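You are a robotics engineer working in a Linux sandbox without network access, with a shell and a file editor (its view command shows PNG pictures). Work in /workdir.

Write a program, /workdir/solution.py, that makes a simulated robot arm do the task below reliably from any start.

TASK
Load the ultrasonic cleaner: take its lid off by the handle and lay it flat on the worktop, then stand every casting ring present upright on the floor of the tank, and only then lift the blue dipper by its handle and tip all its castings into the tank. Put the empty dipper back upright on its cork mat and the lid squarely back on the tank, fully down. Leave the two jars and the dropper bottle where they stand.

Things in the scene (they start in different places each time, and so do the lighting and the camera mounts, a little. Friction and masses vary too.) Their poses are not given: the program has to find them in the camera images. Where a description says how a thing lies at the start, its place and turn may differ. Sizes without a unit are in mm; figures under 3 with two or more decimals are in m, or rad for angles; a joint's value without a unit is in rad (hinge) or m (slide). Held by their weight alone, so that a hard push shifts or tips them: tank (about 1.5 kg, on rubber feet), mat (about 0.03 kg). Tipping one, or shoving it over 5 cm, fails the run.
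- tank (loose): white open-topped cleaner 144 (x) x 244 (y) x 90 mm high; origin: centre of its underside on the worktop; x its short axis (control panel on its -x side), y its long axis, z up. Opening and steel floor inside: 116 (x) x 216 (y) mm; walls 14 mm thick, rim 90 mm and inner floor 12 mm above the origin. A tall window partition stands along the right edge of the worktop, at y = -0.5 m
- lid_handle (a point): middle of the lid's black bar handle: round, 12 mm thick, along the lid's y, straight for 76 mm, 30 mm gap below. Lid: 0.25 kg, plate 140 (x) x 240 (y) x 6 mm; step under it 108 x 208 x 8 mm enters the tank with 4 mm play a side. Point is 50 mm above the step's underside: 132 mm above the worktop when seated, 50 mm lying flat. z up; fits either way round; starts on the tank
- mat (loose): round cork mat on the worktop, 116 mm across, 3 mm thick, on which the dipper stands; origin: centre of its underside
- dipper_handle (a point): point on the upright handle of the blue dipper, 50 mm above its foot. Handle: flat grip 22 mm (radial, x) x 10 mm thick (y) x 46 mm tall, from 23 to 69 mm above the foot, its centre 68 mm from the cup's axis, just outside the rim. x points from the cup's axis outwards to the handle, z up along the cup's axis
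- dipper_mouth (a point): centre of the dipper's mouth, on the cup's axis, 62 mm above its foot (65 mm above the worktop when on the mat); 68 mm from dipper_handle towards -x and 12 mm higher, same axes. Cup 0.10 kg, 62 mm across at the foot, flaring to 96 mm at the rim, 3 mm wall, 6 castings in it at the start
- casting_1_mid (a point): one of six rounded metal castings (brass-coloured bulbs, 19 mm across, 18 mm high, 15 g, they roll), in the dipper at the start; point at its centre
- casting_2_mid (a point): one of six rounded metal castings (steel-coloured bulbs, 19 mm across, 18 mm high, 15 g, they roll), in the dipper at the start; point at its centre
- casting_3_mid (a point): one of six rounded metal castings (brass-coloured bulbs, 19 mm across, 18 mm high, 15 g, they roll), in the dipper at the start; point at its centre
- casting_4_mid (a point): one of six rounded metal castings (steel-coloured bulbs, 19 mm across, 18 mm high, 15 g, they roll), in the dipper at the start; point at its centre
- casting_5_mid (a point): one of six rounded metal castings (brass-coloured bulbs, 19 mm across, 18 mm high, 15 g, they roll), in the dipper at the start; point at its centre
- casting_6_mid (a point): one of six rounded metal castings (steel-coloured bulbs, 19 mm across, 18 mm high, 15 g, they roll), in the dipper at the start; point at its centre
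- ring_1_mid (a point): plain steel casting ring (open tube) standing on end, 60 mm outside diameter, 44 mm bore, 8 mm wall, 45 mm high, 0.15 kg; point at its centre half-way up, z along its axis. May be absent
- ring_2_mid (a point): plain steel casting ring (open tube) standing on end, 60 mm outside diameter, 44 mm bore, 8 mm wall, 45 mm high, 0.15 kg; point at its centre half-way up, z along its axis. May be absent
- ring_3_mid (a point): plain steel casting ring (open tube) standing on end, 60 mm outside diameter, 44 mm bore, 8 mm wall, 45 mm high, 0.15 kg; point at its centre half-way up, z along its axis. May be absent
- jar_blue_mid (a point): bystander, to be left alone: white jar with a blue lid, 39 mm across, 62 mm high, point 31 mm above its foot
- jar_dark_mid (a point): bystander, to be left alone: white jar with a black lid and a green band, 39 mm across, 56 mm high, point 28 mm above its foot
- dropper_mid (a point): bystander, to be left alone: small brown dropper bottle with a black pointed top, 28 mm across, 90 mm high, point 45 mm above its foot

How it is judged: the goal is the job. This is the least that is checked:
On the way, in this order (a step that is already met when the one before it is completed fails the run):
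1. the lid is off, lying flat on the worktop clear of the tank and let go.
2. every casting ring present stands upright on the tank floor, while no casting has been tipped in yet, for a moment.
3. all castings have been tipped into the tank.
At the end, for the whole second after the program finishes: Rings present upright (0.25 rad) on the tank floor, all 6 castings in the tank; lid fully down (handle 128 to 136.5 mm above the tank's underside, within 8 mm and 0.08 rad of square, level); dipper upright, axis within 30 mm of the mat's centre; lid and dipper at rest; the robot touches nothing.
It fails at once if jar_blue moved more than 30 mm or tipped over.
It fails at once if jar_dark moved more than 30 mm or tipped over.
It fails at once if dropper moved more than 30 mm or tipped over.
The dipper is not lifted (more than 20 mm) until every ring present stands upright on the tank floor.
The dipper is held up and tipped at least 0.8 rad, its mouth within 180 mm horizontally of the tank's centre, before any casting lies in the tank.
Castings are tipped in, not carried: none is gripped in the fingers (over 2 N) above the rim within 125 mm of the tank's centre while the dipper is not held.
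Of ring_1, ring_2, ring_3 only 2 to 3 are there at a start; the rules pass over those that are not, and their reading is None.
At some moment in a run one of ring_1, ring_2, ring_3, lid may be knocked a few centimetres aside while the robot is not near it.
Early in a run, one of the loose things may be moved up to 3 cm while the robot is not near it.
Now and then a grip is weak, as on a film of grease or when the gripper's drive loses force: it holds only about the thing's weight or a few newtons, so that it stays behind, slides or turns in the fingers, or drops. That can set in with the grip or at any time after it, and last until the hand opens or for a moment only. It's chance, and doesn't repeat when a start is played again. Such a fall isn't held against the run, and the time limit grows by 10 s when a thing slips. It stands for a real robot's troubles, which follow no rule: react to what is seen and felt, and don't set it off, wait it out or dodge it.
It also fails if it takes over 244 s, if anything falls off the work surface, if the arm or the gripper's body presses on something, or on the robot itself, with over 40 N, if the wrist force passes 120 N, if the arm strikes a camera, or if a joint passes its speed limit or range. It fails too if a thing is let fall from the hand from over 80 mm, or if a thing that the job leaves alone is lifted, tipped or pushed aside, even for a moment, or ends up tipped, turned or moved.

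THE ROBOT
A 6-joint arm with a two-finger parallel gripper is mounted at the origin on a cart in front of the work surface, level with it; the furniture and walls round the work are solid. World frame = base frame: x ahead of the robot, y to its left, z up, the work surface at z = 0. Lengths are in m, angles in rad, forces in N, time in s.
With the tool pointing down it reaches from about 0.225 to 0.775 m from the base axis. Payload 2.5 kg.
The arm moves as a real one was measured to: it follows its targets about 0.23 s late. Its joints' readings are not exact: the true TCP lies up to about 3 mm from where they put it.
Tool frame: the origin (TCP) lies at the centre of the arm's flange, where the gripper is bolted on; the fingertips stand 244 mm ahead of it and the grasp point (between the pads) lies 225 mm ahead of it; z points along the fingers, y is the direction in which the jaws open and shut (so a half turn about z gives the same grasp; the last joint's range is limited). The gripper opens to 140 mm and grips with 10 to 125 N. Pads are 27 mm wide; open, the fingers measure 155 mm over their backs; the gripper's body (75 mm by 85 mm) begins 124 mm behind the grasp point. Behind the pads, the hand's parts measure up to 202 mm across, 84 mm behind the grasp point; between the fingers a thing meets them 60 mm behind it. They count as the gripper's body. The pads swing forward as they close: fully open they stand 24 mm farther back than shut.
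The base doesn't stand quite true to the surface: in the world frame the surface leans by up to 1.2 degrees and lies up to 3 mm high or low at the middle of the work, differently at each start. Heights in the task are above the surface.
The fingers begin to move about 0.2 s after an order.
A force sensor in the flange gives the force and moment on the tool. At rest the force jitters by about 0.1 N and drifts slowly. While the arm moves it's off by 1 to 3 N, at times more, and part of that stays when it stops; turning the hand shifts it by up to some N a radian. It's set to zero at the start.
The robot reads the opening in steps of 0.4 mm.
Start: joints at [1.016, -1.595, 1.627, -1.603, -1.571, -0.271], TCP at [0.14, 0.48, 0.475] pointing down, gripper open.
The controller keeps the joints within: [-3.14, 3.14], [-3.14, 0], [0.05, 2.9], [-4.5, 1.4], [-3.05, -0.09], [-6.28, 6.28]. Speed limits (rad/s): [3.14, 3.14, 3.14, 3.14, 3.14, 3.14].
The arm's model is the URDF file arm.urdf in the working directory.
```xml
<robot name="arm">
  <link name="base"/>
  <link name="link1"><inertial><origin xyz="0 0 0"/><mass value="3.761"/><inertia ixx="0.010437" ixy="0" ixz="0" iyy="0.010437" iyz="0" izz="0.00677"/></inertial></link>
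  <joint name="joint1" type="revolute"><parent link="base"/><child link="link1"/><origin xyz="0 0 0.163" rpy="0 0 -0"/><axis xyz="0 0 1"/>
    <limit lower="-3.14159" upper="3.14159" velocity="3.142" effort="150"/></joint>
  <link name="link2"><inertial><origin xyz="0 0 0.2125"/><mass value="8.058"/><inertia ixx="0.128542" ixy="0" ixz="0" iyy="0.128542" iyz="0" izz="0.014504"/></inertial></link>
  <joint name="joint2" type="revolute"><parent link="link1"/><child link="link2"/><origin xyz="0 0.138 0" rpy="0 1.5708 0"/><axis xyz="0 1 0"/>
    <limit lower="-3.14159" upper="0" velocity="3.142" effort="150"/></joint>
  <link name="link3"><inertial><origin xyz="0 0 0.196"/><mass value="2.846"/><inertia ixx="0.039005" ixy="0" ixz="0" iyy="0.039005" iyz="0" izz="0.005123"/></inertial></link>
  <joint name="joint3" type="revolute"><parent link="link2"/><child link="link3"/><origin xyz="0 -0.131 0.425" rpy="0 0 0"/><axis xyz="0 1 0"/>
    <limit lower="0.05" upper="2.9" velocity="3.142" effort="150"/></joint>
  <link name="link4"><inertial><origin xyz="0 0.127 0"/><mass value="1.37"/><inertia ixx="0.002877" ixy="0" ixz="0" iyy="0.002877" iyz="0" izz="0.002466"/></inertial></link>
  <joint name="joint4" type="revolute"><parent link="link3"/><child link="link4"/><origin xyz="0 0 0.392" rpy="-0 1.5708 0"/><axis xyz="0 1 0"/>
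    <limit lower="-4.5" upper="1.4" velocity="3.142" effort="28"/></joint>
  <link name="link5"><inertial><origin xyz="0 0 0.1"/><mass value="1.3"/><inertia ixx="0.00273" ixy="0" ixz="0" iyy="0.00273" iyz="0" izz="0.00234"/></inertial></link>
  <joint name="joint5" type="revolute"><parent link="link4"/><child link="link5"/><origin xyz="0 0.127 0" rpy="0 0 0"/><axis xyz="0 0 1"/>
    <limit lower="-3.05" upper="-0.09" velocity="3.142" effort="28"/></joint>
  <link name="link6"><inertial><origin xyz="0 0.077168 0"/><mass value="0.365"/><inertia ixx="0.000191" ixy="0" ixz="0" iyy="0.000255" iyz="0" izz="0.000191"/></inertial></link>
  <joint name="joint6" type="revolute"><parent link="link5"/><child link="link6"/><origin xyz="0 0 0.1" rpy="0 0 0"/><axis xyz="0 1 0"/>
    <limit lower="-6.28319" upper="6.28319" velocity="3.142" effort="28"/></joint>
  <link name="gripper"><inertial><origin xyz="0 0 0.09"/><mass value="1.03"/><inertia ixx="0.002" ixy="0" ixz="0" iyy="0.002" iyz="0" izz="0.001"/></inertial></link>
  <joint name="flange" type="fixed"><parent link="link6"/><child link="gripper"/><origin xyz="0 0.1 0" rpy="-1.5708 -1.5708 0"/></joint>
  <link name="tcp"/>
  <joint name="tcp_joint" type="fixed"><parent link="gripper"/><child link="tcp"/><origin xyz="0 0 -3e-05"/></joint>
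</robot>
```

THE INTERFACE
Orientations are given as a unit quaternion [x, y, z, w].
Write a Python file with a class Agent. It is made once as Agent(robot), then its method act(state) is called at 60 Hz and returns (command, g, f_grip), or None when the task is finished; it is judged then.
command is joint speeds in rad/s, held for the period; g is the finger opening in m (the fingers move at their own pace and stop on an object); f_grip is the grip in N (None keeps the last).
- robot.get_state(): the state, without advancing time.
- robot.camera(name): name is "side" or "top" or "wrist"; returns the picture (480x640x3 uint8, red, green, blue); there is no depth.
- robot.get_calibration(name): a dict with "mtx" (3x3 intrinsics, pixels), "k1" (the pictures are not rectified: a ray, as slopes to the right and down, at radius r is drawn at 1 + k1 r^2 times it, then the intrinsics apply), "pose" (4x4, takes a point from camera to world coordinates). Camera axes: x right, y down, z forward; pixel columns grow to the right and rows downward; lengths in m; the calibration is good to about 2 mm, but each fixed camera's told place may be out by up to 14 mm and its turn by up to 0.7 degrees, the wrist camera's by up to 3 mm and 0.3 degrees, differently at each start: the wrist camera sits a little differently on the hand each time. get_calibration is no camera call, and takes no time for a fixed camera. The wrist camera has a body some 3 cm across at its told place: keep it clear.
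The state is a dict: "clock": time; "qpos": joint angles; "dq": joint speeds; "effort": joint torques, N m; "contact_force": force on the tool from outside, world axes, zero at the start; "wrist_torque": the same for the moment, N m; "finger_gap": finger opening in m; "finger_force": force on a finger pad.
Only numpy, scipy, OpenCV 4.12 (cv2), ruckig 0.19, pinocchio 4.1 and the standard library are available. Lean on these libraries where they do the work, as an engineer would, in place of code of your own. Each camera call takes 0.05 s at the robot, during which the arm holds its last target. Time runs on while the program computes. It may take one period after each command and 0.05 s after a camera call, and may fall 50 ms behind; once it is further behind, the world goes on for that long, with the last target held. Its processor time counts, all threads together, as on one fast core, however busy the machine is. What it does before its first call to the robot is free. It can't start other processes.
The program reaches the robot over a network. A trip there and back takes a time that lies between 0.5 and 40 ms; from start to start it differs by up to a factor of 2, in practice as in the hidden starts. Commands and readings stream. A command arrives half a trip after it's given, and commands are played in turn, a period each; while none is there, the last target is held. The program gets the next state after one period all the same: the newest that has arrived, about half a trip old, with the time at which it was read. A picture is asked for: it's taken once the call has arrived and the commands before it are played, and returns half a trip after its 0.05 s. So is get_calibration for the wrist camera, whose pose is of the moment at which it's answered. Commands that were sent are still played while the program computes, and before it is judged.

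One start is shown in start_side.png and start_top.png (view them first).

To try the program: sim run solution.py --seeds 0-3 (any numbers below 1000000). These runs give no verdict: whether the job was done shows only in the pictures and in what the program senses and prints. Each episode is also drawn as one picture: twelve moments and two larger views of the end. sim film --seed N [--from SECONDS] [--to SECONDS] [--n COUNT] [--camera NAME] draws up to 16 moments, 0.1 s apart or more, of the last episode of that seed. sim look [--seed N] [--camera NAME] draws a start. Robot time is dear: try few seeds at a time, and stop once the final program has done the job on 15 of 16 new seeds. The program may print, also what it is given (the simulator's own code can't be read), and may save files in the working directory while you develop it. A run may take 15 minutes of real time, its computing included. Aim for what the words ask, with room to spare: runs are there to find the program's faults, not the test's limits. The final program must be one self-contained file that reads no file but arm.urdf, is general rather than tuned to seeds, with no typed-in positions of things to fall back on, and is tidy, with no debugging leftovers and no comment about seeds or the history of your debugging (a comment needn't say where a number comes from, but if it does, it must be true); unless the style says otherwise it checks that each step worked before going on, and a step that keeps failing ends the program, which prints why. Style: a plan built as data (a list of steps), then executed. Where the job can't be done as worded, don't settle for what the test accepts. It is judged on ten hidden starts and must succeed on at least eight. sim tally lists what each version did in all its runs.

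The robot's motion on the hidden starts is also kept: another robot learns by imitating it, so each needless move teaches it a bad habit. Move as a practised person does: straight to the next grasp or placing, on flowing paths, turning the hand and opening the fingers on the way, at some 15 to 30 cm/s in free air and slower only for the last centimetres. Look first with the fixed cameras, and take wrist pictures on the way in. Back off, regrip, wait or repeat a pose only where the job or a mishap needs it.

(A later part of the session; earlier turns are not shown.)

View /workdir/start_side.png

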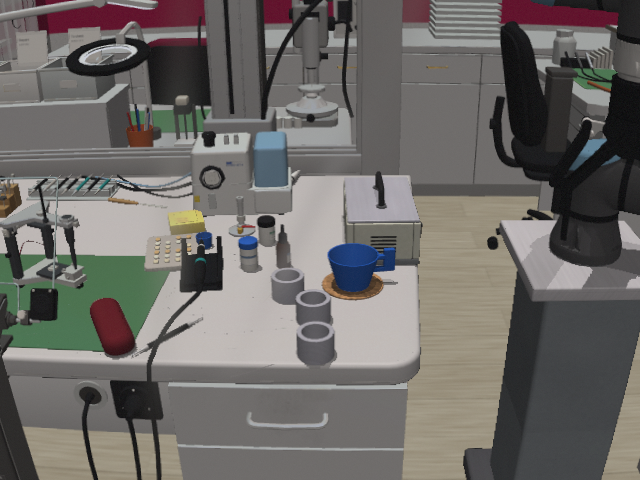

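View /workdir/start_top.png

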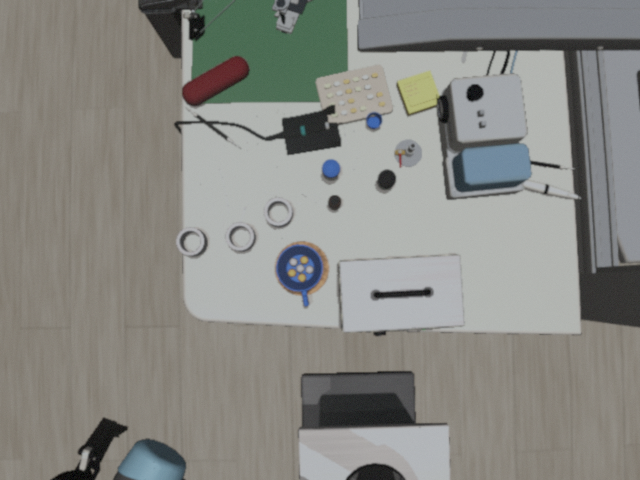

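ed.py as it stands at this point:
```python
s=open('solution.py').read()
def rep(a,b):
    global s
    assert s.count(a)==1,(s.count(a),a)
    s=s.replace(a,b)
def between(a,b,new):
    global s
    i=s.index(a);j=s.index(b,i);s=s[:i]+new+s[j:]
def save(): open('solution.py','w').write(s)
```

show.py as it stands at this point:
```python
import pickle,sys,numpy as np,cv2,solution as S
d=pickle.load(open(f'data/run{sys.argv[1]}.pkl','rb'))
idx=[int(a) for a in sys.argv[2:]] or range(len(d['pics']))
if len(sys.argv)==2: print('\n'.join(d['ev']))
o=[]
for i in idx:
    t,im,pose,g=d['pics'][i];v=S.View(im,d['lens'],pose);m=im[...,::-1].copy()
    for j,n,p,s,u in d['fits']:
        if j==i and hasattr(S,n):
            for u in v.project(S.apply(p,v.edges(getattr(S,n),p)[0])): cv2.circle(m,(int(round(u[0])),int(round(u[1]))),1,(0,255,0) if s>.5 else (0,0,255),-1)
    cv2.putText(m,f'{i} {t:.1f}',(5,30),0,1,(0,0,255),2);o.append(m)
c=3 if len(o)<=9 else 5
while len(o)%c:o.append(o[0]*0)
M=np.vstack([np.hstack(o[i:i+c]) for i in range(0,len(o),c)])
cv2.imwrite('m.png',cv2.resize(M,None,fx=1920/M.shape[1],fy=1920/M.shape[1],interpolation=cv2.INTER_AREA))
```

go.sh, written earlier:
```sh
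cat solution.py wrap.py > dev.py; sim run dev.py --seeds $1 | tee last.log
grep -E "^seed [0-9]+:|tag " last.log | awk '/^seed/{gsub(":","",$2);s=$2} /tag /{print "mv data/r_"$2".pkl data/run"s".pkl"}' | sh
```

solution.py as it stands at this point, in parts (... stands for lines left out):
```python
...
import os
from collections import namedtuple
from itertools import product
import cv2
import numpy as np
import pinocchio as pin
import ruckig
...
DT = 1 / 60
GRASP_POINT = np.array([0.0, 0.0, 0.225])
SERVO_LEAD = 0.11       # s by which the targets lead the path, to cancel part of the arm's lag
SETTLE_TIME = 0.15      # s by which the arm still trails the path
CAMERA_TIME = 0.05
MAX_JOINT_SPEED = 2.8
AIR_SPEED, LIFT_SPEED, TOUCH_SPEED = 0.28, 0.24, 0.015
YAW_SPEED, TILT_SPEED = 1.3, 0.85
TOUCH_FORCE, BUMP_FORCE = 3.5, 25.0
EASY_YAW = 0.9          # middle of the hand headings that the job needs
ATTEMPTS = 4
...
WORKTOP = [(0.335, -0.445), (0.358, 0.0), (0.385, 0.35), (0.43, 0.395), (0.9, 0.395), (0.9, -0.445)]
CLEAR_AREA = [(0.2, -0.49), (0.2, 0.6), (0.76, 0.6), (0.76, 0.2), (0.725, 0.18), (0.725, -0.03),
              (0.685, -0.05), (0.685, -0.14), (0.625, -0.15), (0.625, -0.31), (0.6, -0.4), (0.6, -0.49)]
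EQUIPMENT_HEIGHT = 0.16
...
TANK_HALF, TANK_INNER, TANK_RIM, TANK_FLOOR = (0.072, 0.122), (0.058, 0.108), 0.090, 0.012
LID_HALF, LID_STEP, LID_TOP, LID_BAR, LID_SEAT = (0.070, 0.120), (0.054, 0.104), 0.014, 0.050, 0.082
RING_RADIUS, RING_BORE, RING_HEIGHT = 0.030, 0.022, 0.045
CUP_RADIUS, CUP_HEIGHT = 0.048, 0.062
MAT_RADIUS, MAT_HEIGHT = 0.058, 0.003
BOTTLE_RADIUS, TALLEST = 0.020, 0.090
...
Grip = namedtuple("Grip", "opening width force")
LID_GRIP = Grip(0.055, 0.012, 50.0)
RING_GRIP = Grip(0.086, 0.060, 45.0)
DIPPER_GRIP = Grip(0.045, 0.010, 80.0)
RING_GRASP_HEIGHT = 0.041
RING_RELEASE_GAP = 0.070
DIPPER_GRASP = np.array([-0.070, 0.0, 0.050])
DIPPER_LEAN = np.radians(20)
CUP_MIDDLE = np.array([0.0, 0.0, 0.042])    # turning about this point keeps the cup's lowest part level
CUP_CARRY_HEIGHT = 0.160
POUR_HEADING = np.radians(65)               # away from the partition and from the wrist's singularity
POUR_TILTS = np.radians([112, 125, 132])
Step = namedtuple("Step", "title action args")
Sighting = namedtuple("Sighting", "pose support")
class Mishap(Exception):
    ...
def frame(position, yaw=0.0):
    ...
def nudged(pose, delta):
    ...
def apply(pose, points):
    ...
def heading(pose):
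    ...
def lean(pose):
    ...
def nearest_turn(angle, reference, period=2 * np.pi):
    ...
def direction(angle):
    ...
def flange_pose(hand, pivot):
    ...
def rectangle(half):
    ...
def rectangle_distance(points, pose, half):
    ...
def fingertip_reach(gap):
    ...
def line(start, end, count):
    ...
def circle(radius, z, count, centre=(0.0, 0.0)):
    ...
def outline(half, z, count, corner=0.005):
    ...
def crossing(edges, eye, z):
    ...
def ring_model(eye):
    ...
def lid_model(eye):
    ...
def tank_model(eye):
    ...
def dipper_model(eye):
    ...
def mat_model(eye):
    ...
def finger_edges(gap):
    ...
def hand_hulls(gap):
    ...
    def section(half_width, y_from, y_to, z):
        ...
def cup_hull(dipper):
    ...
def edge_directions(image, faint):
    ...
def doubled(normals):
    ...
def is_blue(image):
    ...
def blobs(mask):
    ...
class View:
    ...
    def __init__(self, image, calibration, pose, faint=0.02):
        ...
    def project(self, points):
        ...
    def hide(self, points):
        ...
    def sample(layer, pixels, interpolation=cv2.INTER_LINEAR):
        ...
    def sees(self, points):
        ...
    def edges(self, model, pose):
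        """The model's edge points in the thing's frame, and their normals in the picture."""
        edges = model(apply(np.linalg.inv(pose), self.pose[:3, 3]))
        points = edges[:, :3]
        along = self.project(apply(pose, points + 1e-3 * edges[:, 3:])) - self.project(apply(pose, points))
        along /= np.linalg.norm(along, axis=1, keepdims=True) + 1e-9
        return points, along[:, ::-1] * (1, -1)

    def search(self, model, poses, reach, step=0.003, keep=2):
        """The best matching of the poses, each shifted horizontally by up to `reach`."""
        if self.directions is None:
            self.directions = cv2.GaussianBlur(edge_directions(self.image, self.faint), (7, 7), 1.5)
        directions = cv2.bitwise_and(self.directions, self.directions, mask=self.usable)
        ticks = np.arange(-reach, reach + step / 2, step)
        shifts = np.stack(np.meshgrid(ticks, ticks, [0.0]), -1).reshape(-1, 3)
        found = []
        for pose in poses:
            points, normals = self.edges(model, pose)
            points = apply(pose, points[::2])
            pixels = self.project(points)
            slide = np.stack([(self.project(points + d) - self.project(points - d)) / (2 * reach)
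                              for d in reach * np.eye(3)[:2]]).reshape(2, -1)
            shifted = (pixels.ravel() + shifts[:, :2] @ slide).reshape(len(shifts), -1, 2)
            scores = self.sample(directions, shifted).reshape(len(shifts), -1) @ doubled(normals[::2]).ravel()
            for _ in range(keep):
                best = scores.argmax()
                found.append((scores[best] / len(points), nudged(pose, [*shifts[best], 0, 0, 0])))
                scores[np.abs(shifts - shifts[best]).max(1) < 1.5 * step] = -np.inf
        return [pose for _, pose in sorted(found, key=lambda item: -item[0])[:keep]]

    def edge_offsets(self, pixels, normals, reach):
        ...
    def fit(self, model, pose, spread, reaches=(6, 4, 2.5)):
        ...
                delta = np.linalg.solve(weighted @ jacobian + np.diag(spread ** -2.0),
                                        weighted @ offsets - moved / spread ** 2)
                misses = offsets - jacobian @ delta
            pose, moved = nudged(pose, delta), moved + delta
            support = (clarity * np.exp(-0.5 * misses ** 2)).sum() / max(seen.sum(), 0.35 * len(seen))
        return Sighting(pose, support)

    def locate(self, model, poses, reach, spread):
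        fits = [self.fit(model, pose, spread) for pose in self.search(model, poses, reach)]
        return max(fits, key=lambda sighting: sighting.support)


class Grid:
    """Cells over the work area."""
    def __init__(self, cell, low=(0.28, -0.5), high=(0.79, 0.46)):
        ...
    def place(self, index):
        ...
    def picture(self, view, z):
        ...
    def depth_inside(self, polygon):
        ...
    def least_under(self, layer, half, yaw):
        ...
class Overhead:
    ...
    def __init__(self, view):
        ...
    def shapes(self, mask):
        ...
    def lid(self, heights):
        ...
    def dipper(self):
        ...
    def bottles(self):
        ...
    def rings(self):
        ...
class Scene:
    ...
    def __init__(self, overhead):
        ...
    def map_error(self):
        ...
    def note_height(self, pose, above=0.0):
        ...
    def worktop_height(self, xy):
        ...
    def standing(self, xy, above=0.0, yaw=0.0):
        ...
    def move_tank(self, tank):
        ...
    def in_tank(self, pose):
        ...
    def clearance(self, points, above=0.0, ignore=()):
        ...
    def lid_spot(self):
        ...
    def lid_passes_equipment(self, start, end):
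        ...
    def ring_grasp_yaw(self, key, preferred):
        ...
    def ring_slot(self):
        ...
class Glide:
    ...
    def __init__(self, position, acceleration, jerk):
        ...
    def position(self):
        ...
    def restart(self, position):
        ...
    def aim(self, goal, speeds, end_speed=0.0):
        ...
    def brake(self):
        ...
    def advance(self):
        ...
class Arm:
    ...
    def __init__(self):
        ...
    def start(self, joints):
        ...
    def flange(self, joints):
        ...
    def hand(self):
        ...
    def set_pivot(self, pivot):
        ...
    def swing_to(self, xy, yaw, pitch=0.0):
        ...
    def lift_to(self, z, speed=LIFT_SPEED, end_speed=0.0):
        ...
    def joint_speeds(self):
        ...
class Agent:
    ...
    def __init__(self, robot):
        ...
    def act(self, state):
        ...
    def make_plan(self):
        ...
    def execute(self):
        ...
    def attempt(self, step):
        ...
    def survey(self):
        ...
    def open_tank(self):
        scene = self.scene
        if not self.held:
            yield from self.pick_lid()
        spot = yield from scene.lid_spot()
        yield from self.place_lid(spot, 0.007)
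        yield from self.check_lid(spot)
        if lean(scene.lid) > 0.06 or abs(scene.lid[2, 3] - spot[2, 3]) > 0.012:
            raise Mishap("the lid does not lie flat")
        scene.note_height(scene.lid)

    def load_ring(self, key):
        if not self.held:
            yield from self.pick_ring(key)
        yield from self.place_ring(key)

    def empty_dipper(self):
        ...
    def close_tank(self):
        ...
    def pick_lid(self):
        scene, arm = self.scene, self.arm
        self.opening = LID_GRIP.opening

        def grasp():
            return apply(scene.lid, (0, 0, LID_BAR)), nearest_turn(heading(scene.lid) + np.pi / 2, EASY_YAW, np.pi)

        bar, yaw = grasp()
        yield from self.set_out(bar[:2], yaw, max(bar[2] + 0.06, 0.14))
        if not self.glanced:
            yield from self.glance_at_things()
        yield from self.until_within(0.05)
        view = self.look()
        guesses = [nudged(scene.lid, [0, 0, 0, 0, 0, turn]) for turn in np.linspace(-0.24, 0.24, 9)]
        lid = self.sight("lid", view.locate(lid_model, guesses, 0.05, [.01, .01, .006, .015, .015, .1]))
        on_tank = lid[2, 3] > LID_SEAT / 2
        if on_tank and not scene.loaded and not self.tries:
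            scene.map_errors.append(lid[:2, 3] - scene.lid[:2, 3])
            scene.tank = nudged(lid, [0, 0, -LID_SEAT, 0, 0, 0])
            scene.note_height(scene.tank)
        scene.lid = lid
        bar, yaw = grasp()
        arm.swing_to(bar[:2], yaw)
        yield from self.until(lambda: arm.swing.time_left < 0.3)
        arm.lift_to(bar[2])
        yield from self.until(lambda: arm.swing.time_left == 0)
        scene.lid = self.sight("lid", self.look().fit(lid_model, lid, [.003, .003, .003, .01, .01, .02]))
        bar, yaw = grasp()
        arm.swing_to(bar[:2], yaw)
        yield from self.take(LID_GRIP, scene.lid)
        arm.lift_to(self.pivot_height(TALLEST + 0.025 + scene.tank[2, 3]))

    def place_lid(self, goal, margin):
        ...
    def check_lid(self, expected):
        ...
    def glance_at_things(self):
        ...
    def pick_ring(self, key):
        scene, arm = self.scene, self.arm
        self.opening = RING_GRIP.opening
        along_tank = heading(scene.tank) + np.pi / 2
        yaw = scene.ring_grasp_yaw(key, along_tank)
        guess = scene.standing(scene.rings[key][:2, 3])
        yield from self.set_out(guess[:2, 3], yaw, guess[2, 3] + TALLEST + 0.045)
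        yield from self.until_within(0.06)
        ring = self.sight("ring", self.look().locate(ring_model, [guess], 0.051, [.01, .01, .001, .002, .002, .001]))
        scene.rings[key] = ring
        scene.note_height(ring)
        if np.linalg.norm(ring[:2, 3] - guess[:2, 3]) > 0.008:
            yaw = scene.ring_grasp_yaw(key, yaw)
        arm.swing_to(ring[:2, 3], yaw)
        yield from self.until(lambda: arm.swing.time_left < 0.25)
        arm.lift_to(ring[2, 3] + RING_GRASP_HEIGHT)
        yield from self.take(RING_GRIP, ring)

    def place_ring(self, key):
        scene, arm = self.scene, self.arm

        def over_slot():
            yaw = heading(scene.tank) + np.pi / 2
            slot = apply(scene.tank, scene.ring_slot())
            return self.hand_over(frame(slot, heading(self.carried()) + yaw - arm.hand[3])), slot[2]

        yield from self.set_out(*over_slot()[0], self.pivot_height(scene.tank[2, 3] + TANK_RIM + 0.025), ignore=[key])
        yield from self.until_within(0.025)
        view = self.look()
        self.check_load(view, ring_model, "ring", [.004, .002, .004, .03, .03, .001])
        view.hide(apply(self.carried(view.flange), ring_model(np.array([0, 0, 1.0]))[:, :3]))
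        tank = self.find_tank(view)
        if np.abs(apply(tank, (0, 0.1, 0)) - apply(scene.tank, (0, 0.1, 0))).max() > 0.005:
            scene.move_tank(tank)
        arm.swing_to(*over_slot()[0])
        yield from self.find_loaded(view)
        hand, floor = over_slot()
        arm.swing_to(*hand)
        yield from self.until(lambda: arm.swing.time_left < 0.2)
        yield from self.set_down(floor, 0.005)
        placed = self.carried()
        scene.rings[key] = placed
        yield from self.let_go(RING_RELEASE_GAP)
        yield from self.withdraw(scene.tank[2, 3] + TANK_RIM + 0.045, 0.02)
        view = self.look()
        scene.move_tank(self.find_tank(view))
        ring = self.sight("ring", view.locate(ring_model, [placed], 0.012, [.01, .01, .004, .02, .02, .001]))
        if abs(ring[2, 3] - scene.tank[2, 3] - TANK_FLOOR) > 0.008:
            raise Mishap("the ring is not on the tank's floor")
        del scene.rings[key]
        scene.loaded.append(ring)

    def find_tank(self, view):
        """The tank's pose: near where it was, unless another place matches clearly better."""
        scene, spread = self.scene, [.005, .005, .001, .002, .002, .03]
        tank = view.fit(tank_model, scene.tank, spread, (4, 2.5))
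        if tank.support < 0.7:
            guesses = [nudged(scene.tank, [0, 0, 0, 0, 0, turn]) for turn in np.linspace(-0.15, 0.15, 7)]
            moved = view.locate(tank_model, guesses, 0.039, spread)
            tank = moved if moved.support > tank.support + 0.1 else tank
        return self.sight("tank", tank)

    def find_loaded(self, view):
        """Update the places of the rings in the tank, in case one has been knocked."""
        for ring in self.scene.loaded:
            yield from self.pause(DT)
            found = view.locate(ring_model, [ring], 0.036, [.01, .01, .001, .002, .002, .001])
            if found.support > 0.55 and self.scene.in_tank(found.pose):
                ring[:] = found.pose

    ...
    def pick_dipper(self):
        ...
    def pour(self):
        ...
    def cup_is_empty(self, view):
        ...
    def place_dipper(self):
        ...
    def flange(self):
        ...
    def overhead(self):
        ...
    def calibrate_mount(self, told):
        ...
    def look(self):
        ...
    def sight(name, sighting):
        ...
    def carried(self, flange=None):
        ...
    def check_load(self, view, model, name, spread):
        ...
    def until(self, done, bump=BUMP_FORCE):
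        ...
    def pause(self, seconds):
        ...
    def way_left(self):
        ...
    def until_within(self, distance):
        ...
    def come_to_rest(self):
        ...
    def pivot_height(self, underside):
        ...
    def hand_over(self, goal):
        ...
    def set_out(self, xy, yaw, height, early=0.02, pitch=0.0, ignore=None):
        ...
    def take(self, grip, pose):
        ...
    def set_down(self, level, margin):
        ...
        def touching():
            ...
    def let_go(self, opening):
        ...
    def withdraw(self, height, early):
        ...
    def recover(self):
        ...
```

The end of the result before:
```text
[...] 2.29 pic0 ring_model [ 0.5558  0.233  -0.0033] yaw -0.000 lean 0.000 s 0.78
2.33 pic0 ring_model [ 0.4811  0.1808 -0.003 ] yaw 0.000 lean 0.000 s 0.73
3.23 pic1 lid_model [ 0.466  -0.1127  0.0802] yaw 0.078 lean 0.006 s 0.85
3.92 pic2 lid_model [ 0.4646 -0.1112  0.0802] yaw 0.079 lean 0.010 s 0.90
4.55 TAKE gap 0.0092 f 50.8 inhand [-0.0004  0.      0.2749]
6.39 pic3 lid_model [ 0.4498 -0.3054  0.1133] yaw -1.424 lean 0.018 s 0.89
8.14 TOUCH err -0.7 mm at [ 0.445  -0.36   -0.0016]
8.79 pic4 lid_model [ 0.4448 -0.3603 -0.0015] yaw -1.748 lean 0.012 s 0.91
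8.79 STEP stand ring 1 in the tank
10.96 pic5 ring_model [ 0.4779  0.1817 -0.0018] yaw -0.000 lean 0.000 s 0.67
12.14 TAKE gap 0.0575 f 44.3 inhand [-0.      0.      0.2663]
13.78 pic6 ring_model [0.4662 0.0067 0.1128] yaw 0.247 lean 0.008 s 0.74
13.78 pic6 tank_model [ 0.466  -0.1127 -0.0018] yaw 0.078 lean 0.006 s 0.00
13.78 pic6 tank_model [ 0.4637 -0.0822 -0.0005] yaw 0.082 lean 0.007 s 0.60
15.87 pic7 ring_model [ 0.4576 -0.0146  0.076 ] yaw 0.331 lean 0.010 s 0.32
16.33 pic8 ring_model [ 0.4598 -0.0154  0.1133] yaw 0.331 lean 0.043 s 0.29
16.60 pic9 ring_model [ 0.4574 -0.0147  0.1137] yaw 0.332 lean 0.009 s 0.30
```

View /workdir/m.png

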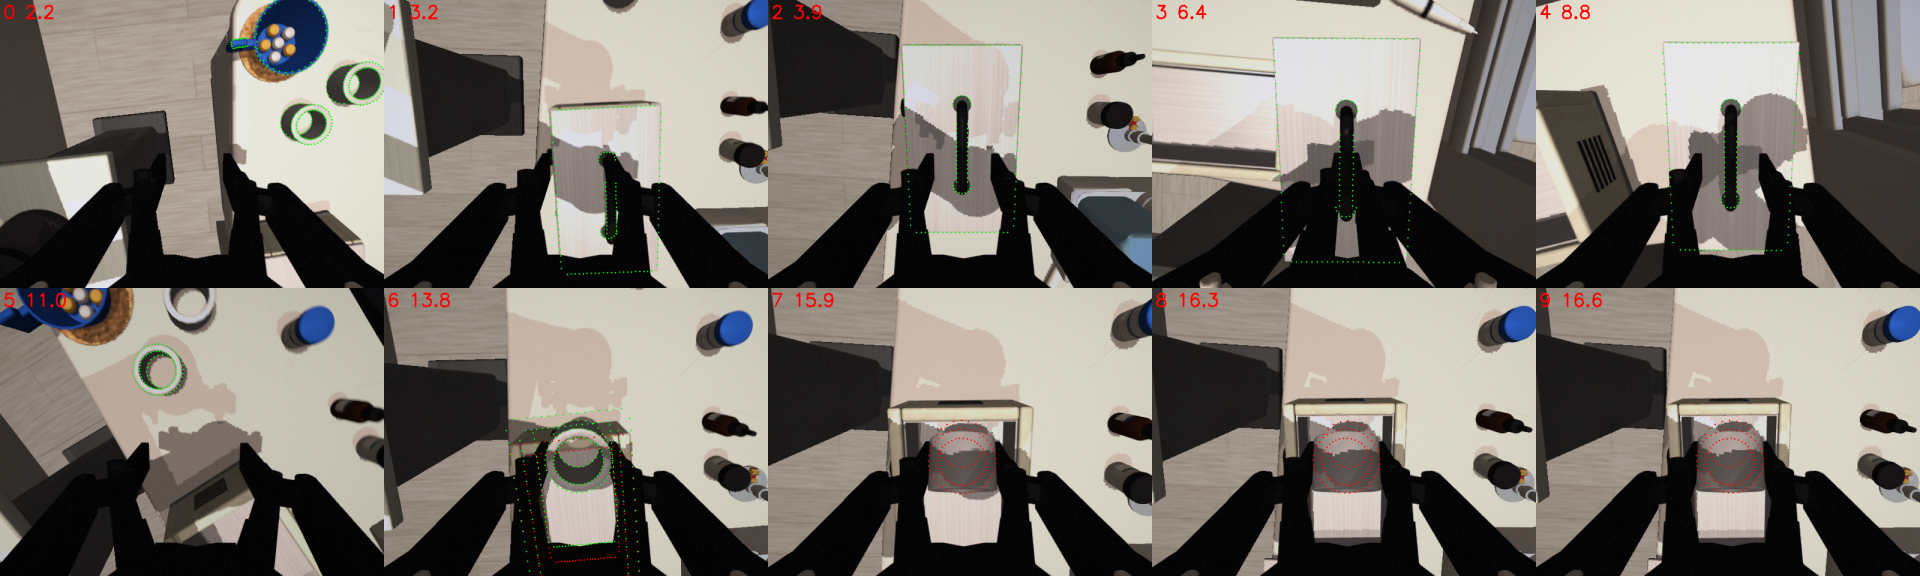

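```bash
cd /workdir; python - <<'E'
from ed import *
between("    def find_tank(","    def find_loaded",'''    def find_tank(self, view, reach):
        """The best match of the tank, near where it was or up to `reach` away."""
        tank, spread = self.scene.tank, [.005, .005, .001, .002, .002, .03]
        sightings = [view.fit(tank_model, tank, spread, (4, 2.5))]
        if reach:
            guesses = [nudged(tank, [0, 0, 0, 0, 0, turn]) for turn in np.linspace(-0.1, 0.1, 5)]
            sightings.append(view.locate(tank_model, guesses, reach, spread, keep=4))
        return max(sightings, key=lambda sighting: sighting.support)

    def tank_stayed(self, view):
        found, ends = self.find_tank(view, 0.036), [(0, -0.07, 0), (0, 0.07, 0)]
        return found.support > 0.5 and np.abs(apply(found.pose, ends) - apply(self.scene.tank, ends)).max() < 0.005

    def look_past_ring(self):
        view = self.look()
        self.check_load(view, ring_model, "ring", [.004, .002, .004, .03, .03, .001])
        view.hide(apply(self.carried(view.flange), ring_model(np.array([0, 0, 1.0]))[:, :3]))
        return view

''')
between("        yield from self.until_within(0.025)","        yield from self.find_loaded",'''        yield from self.until(lambda: arm.swing.time_left < 0.1)
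        view = self.look_past_ring()
        if not self.tank_stayed(view):
            arm.swing_to(apply(scene.tank, (0, -0.05, 0))[:2], arm.hand[3])
            yield from self.until(lambda: arm.swing.time_left == 0)
            view = self.look_past_ring()
            scene.move_tank(self.sight("tank", self.find_tank(view, 0.045)))
''')
rep("scene.move_tank(self.find_tank(view))",'scene.move_tank(self.sight("tank", self.find_tank(view, 0)))')
rep('''    def locate(self, model, poses, reach, spread):
        fits = [self.fit(model, pose, spread) for pose in self.search(model, poses, reach)]''','''    def locate(self, model, poses, reach, spread, keep=2):
        fits = [self.fit(model, pose, spread) for pose in self.search(model, poses, reach, keep)]''')
rep("reach, step=0.003, keep=2)","reach, keep, step=0.003)")
rep('''        arm.swing_to(*hand)
        yield from self.until(lambda: arm.swing.time_left < 0.2)''','''        arm.swing_to(*hand)
        yield from self.until_within(0.008)''')
save()
E
sh go.sh 8-8; python show.py 8
```

View /workdir/m.png

```text
seed 8: ran (45.18 s, 1.3 s of it while the program computed)
  peaks (forces smoothed over 0.04 s; joint_speed as a share of its limit): {'wrist_N': 17.59, 'joint_speed': 0.65}
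  printed:
    Done.
    tag 640a8f
seed 8 drawn, picture: /workdir/pics/film_31_8.png
1 run
0.00 STEP survey the worktop
0.65 STEP lay the lid on the worktop
2.27 pic0 dipper_model [ 0.4437  0.305  -0.0003] yaw 0.038 lean 0.000 s 0.89
2.38 pic0 ring_model [ 0.5558  0.233  -0.0033] yaw 0.000 lean 0.000 s 0.77
2.42 pic0 ring_model [ 0.4811  0.1809 -0.003 ] yaw 0.000 lean 0.000 s 0.73
3.32 pic1 lid_model [ 0.466  -0.1126  0.0801] yaw 0.078 lean 0.006 s 0.87
3.98 pic2 lid_model [ 0.4645 -0.1111  0.0803] yaw 0.079 lean 0.010 s 0.89
4.61 TAKE gap 0.0092 f 50.8 inhand [-0.0004  0.      0.2748]
6.45 pic3 lid_model [ 0.4497 -0.3053  0.1133] yaw -1.423 lean 0.019 s 0.89
8.18 TOUCH err -0.5 mm at [ 0.4449 -0.3599 -0.0015]
8.83 pic4 lid_model [ 0.4449 -0.3602 -0.0016] yaw -1.748 lean 0.013 s 0.92
8.83 STEP stand ring 1 in the tank
11.01 pic5 ring_model [ 0.4779  0.1818 -0.0017] yaw -0.000 lean 0.000 s 0.65
12.19 TAKE gap 0.0575 f 44.3 inhand [-0.      0.      0.2663]
14.04 pic6 ring_model [ 0.4628 -0.0348  0.114 ] yaw 0.317 lean 0.020 s 0.72
14.04 pic6 tank_model [ 0.4657 -0.1117 -0.0016] yaw 0.081 lean 0.007 s 0.83
14.04 pic6 tank_model [ 0.4657 -0.1117 -0.0015] yaw 0.081 lean 0.007 s 0.83
15.26 TOUCH err 2.9 mm at [ 0.4605 -0.0448  0.0126]
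16.00 pic7 tank_model [ 0.4653 -0.1105 -0.0022] yaw 0.077 lean 0.006 s 0.64
16.00 pic7 ring_model [ 0.4608 -0.0454  0.0122] yaw 0.333 lean 0.014 s 0.82
16.00 STEP stand ring 2 in the tank
17.18 pic8 ring_model [ 0.5533  0.2341 -0.0028] yaw 0.000 lean 0.000 s 0.75
18.36 TAKE gap 0.0583 f 45.1 inhand [0.     0.     0.2664]
20.68 pic9 ring_model [ 0.468  -0.1061  0.1134] yaw -0.170 lean 0.012 s 0.75
20.68 pic9 tank_model [ 0.4649 -0.1107 -0.0018] yaw 0.078 lean 0.008 s 0.64
20.68 pic9 tank_model [ 0.4647 -0.1118 -0.0031] yaw 0.076 lean 0.007 s 0.75
20.74 pic9 ring_model [ 0.4604 -0.0458  0.0121] yaw 0.333 lean 0.014 s 0.92
21.82 TOUCH err 2.0 mm at [ 0.4657 -0.1164  0.0119]
22.56 pic10 tank_model [ 0.4647 -0.1112 -0.0024] yaw 0.077 lean 0.008 s 0.72
22.56 pic10 ring_model [ 0.4659 -0.1169  0.0121] yaw -0.174 lean 0.014 s 0.82
22.56 STEP tip the castings in and put the dipper back
24.40 pic11 dipper_model [ 0.4427  0.3064 -0.0004] yaw 0.045 lean 0.000 s 0.90
24.47 pic11 mat_model [ 0.4443  0.3081 -0.0034] yaw -0.000 lean 0.000 s 0.81
25.02 pic12 dipper_model [0.4429 0.3059 0.0003] yaw 0.029 lean 0.001 s 0.93
25.75 TAKE gap 0.0076 f 77.6 inhand [0.0487 0.     0.2959]
30.55 pic13 dipper_model [ 0.4349 -0.2161  0.1712] yaw 1.137 lean 1.939 s 0.86
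34.28 TOUCH err 1.7 mm at [0.445  0.3091 0.0013]
34.97 pic14 dipper_model [0.4451 0.3089 0.0012] yaw 1.047 lean 0.010 s 0.91
34.97 STEP put the lid on the tank
37.42 pic15 lid_model [ 0.4501 -0.3191 -0.002 ] yaw -1.580 lean 0.018 s 0.72
38.36 pic16 lid_model [ 0.45   -0.3169 -0.0028] yaw -1.577 lean 0.021 s 0.90
39.09 TAKE gap 0.0092 f 50.7 inhand [-0.0007  0.      0.2758]
41.11 pic17 lid_model [ 0.4603 -0.1653  0.1135] yaw -0.304 lean 0.028 s 0.87
42.59 TOUCH err 0.9 mm at [ 0.4647 -0.1111  0.0806]
43.14 pic18 lid_model [ 0.4644 -0.1111  0.0805] yaw 0.078 lean 0.026 s 0.86
```

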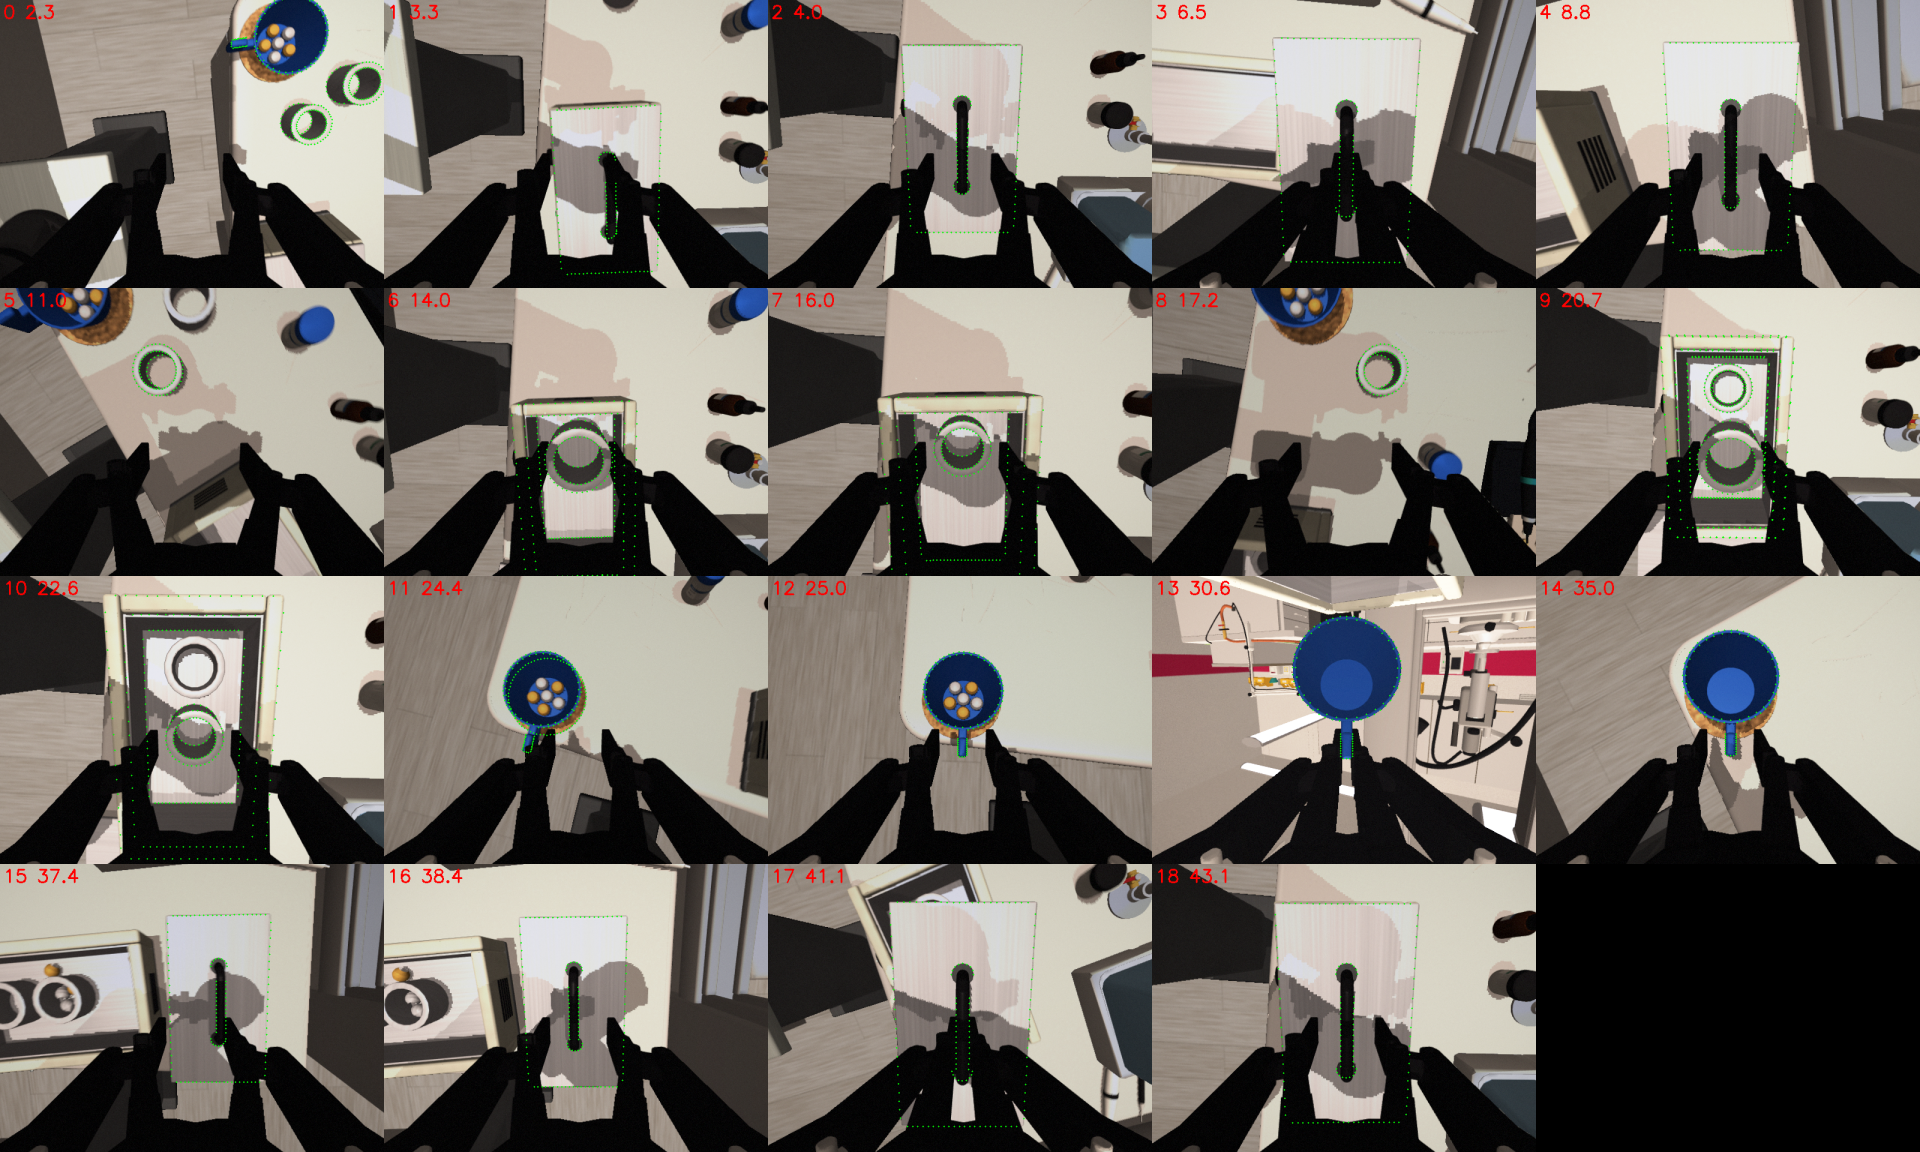

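```bash
cd /workdir; sim film --seed 8 --from 26 --to 33 --n 16 --camera side
```

View /workdir/pics/film_31_8.png

```text
picture: /workdir/pics/part_0_8.png
```

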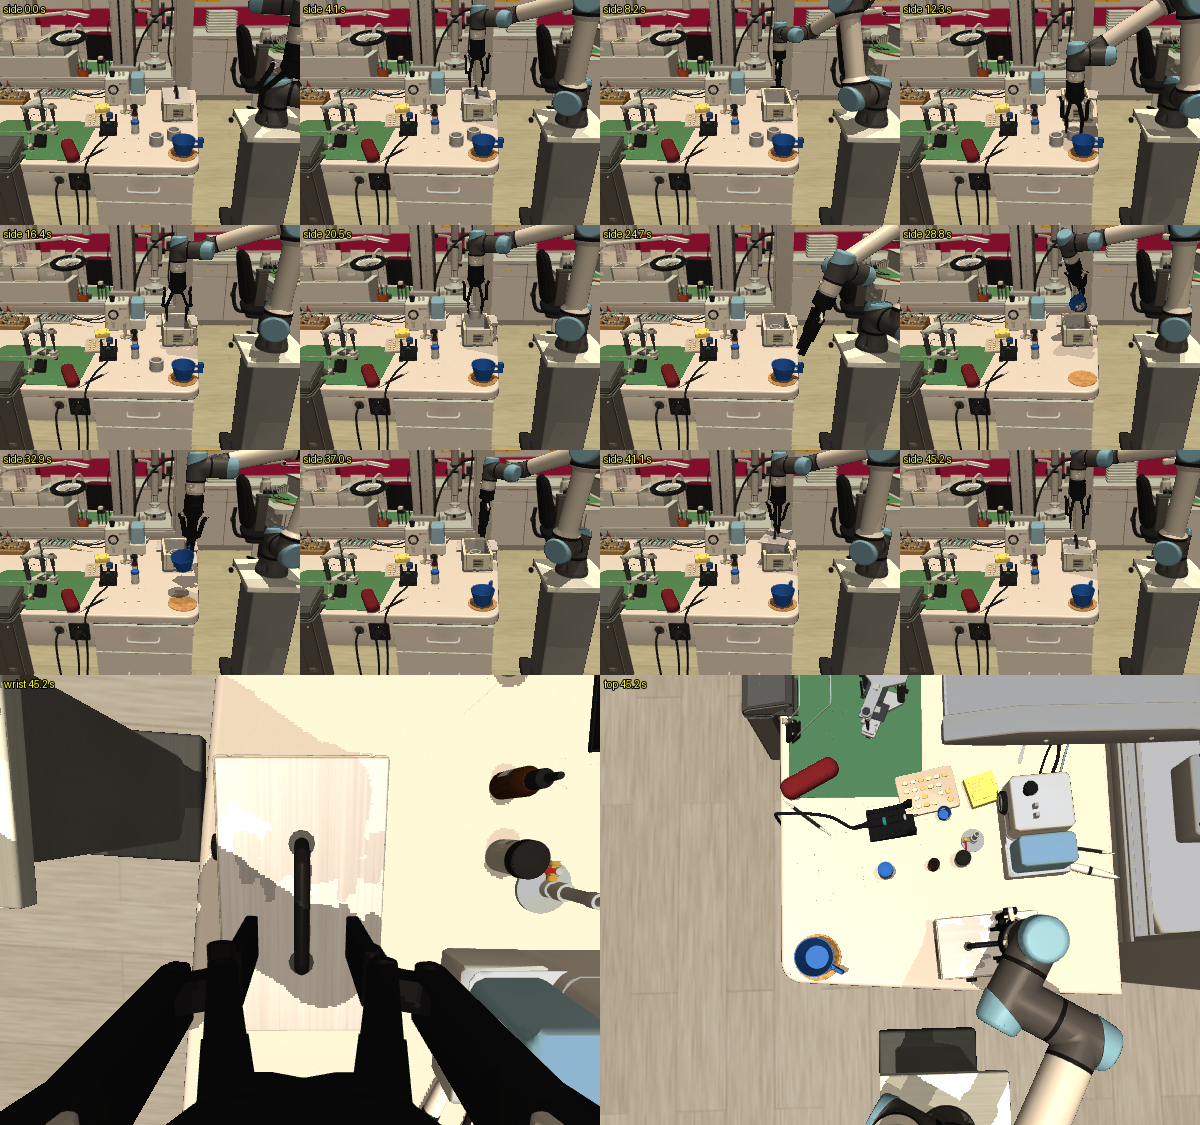

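```bash
cd /workdir; python - <<'E'
from ed import *
rep("np.linspace(-0.24, 0.24, 9)]","np.linspace(-0.35, 0.35, 11)]")
rep("guesses, 0.05, [.01, .01, .006","guesses, 0.06, [.01, .01, .006")
rep("[guess], 0.051,","[guess], 0.06,")
rep("step=0.003","step=0.004")
rep('''        if not self.held:
            self.arm.set_pivot(GRASP_POINT)''','''        if not self.held:
            self.arm.set_pivot(GRASP_POINT)
        print(self.state["finger_gap"], self.state["finger_force"])''')
save()
E
sh go.sh 0-5; cat > ff.py <<'E'
import pickle,sys,numpy as np
for s in sys.argv[1:]:
    d=pickle.load(open(f'data/run{s}.pkl','rb'));L=d['log'];i=0;o=[]
    while i<len(L):
        if L[i][3]:
            j=i
            while j<len(L) and L[j][3]:j+=1
            f=[l[0]['finger_force'] for l in L[i:j]];g=[l[0]['finger_gap']*1e3 for l in L[i:j]]
            o.append(f"{L[i][0]['clock']:.1f}: f {min(f):.0f}-{max(f):.0f} g {min(g):.1f}-{max(g):.1f}");i=j
        i+=1
    print(s,' | '.join(o));print('   touch',[e.split()[3] for e in d['ev'] if 'TOUCH' in e],'minsup',{n:round(min(f[3] for f in d['fits'] if f[1]==n and f[0]>0),2) for n in sorted({f[1] for f in d['fits'] if f[0]>0})})
E
python ff.py 0 1 2 3 4 5
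```

```text
seed 0: ran (47.18 s, 1.4 s of it while the program computed)
  peaks (forces smoothed over 0.04 s; joint_speed as a share of its limit): {'wrist_N': 15.43, 'joint_speed': 0.69}
  printed:
    Done.
    tag 67cf8a
seed 1: ran (50.62 s, 1.38 s of it while the program computed)
  peaks (forces smoothed over 0.04 s; joint_speed as a share of its limit): {'wrist_N': 13.47, 'joint_speed': 0.64}
  printed:
    Done.
    tag a6af4f
seed 2: ran (19.23 s, 1.24 s of it while the program computed)
  peaks (forces smoothed over 0.04 s; joint_speed as a share of its limit): {'wrist_N': 36.72, 'joint_speed': 0.33}
  printed:
    9.3 s, stand ring 1 in the tank: the hand bumped into something
    0.086184 0.0
    16.6 s, stand ring 1 in the tank: it met something on the way down
    0.056658 44.117162340752756
    17.1 s, stand ring 1 in the tank: the ring is not where it was expected
    0.056658 45.13201127535581
    17.6 s, stand ring 1 in the tank: the ring is not where it was expected
    0.056658 45.132741621973764
    Stopped: could not stand ring 1 in the tank in 4 attempts.
    tag ae3bc2
seed 3: ran (53.58 s, 1.17 s of it while the program computed)
  peaks (forces smoothed over 0.04 s; joint_speed as a share of its limit): {'wrist_N': 15.79, 'joint_speed': 0.69}
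  printed:
    Done.
    tag 386274
seed 4: ran (42.7 s, 0.86 s of it while the program computed)
  peaks (forces smoothed over 0.04 s; joint_speed as a share of its limit): {'wrist_N': 16.28, 'joint_speed': 0.7}
  printed:
    Done.
    tag b241ac
seed 5: ran (18.91 s, 0.61 s of it while the program computed)
  peaks (forces smoothed over 0.04 s; joint_speed as a share of its limit): {'wrist_N': 15.22, 'joint_speed': 0.33}
  printed:
    11.9 s, stand ring 1 in the tank: the hand bumped into something
    0.056258999999999997 47.088654226390645
    13.7 s, stand ring 1 in the tank: the hand bumped into something
    0.056258999999999997 47.076240885648986
    15.5 s, stand ring 1 in the tank: the hand bumped into something
    0.056258999999999997 46.7961376923995
    17.3 s, stand ring 1 in the tank: the hand bumped into something
    0.056658 46.84707969216532
    Stopped: could not stand ring 1 in the tank in 4 attempts.
    tag aa00cb
seed 0 drawn, picture: /workdir/pics/film_37_0.png
seed 1 drawn, picture: /workdir/pics/film_37_1.png
seed 2 drawn, picture: /workdir/pics/film_37_2.png
seed 3 drawn, picture: /workdir/pics/film_37_3.png
seed 4 drawn, picture: /workdir/pics/film_37_4.png
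seed 5 drawn, picture: /workdir/pics/film_37_5.png
6 run
0 4.8: f 49-51 g 8.8-8.8 | 13.2: f 46-47 g 57.9-57.9 | 20.2: f 46-46 g 57.9-57.9 | 28.6: f 76-83 g 7.6-7.6 | 40.7: f 49-51 g 9.2-9.2
   touch ['-8.3', '-3.0', '-2.9', '0.4', '-1.5'] minsup {'dipper_model': np.float64(0.81), 'lid_model': np.float64(0.86), 'mat_model': np.float64(0.88), 'ring_model': np.float64(0.71), 'tank_model': np.float64(0.48)}
1 4.2: f 50-51 g 9.2-9.2 | 11.2: f 43-47 g 56.3-57.5 | 18.5: f 44-47 g 56.3-56.7 | 25.9: f 45-46 g 57.1-57.1 | 32.8: f 78-84 g 7.6-7.6 | 44.9: f 49-51 g 9.2-9.2
   touch ['-4.2', '2.6', '3.2', '3.6', '0.5', '3.5'] minsup {'dipper_model': np.float64(0.64), 'lid_model': np.float64(0.62), 'mat_model': np.float64(0.91), 'ring_model': np.float64(0.73), 'tank_model': np.float64(0.28)}
2 5.2: f 49-50 g 8.8-8.8 | 12.6: f 41-47 g 56.7-57.1
   touch ['1.0'] minsup {'lid_model': np.float64(0.8), 'ring_model': np.float64(0.28), 'tank_model': np.float64(0.45)}
3 4.6: f 49-51 g 8.8-8.8 | 12.5: f 45-47 g 57.1-57.1 | 19.1: f 44-47 g 56.7-56.7 | 26.7: f 14-53 g 55.5-57.9 | 34.8: f 74-81 g 7.6-7.6 | 47.2: f 49-51 g 9.2-9.2
   touch ['-7.4', '-4.6', '-4.3', '-1.2', '0.7', '-1.3'] minsup {'dipper_model': np.float64(0.69), 'lid_model': np.float64(0.81), 'mat_model': np.float64(0.94), 'ring_model': np.float64(0.64), 'tank_model': np.float64(0.46)}
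4 4.1: f 49-51 g 9.2-9.2 | 11.2: f 45-46 g 57.9-57.9 | 17.4: f 46-47 g 58.3-58.3 | 24.4: f 78-84 g 7.6-7.6 | 36.7: f 50-51 g 9.2-9.2
   touch ['-1.8', '-0.8', '0.6', '1.3', '0.0'] minsup {'dipper_model': np.float64(0.85), 'lid_model': np.float64(0.89), 'mat_model': np.float64(0.86), 'ring_model': np.float64(0.76), 'tank_model': np.float64(0.59)}
5 4.2: f 49-50 g 8.8-8.8
   touch ['-10.4'] minsup {'lid_model': np.float64(0.75), 'ring_model': np.float64(0.84)}
```

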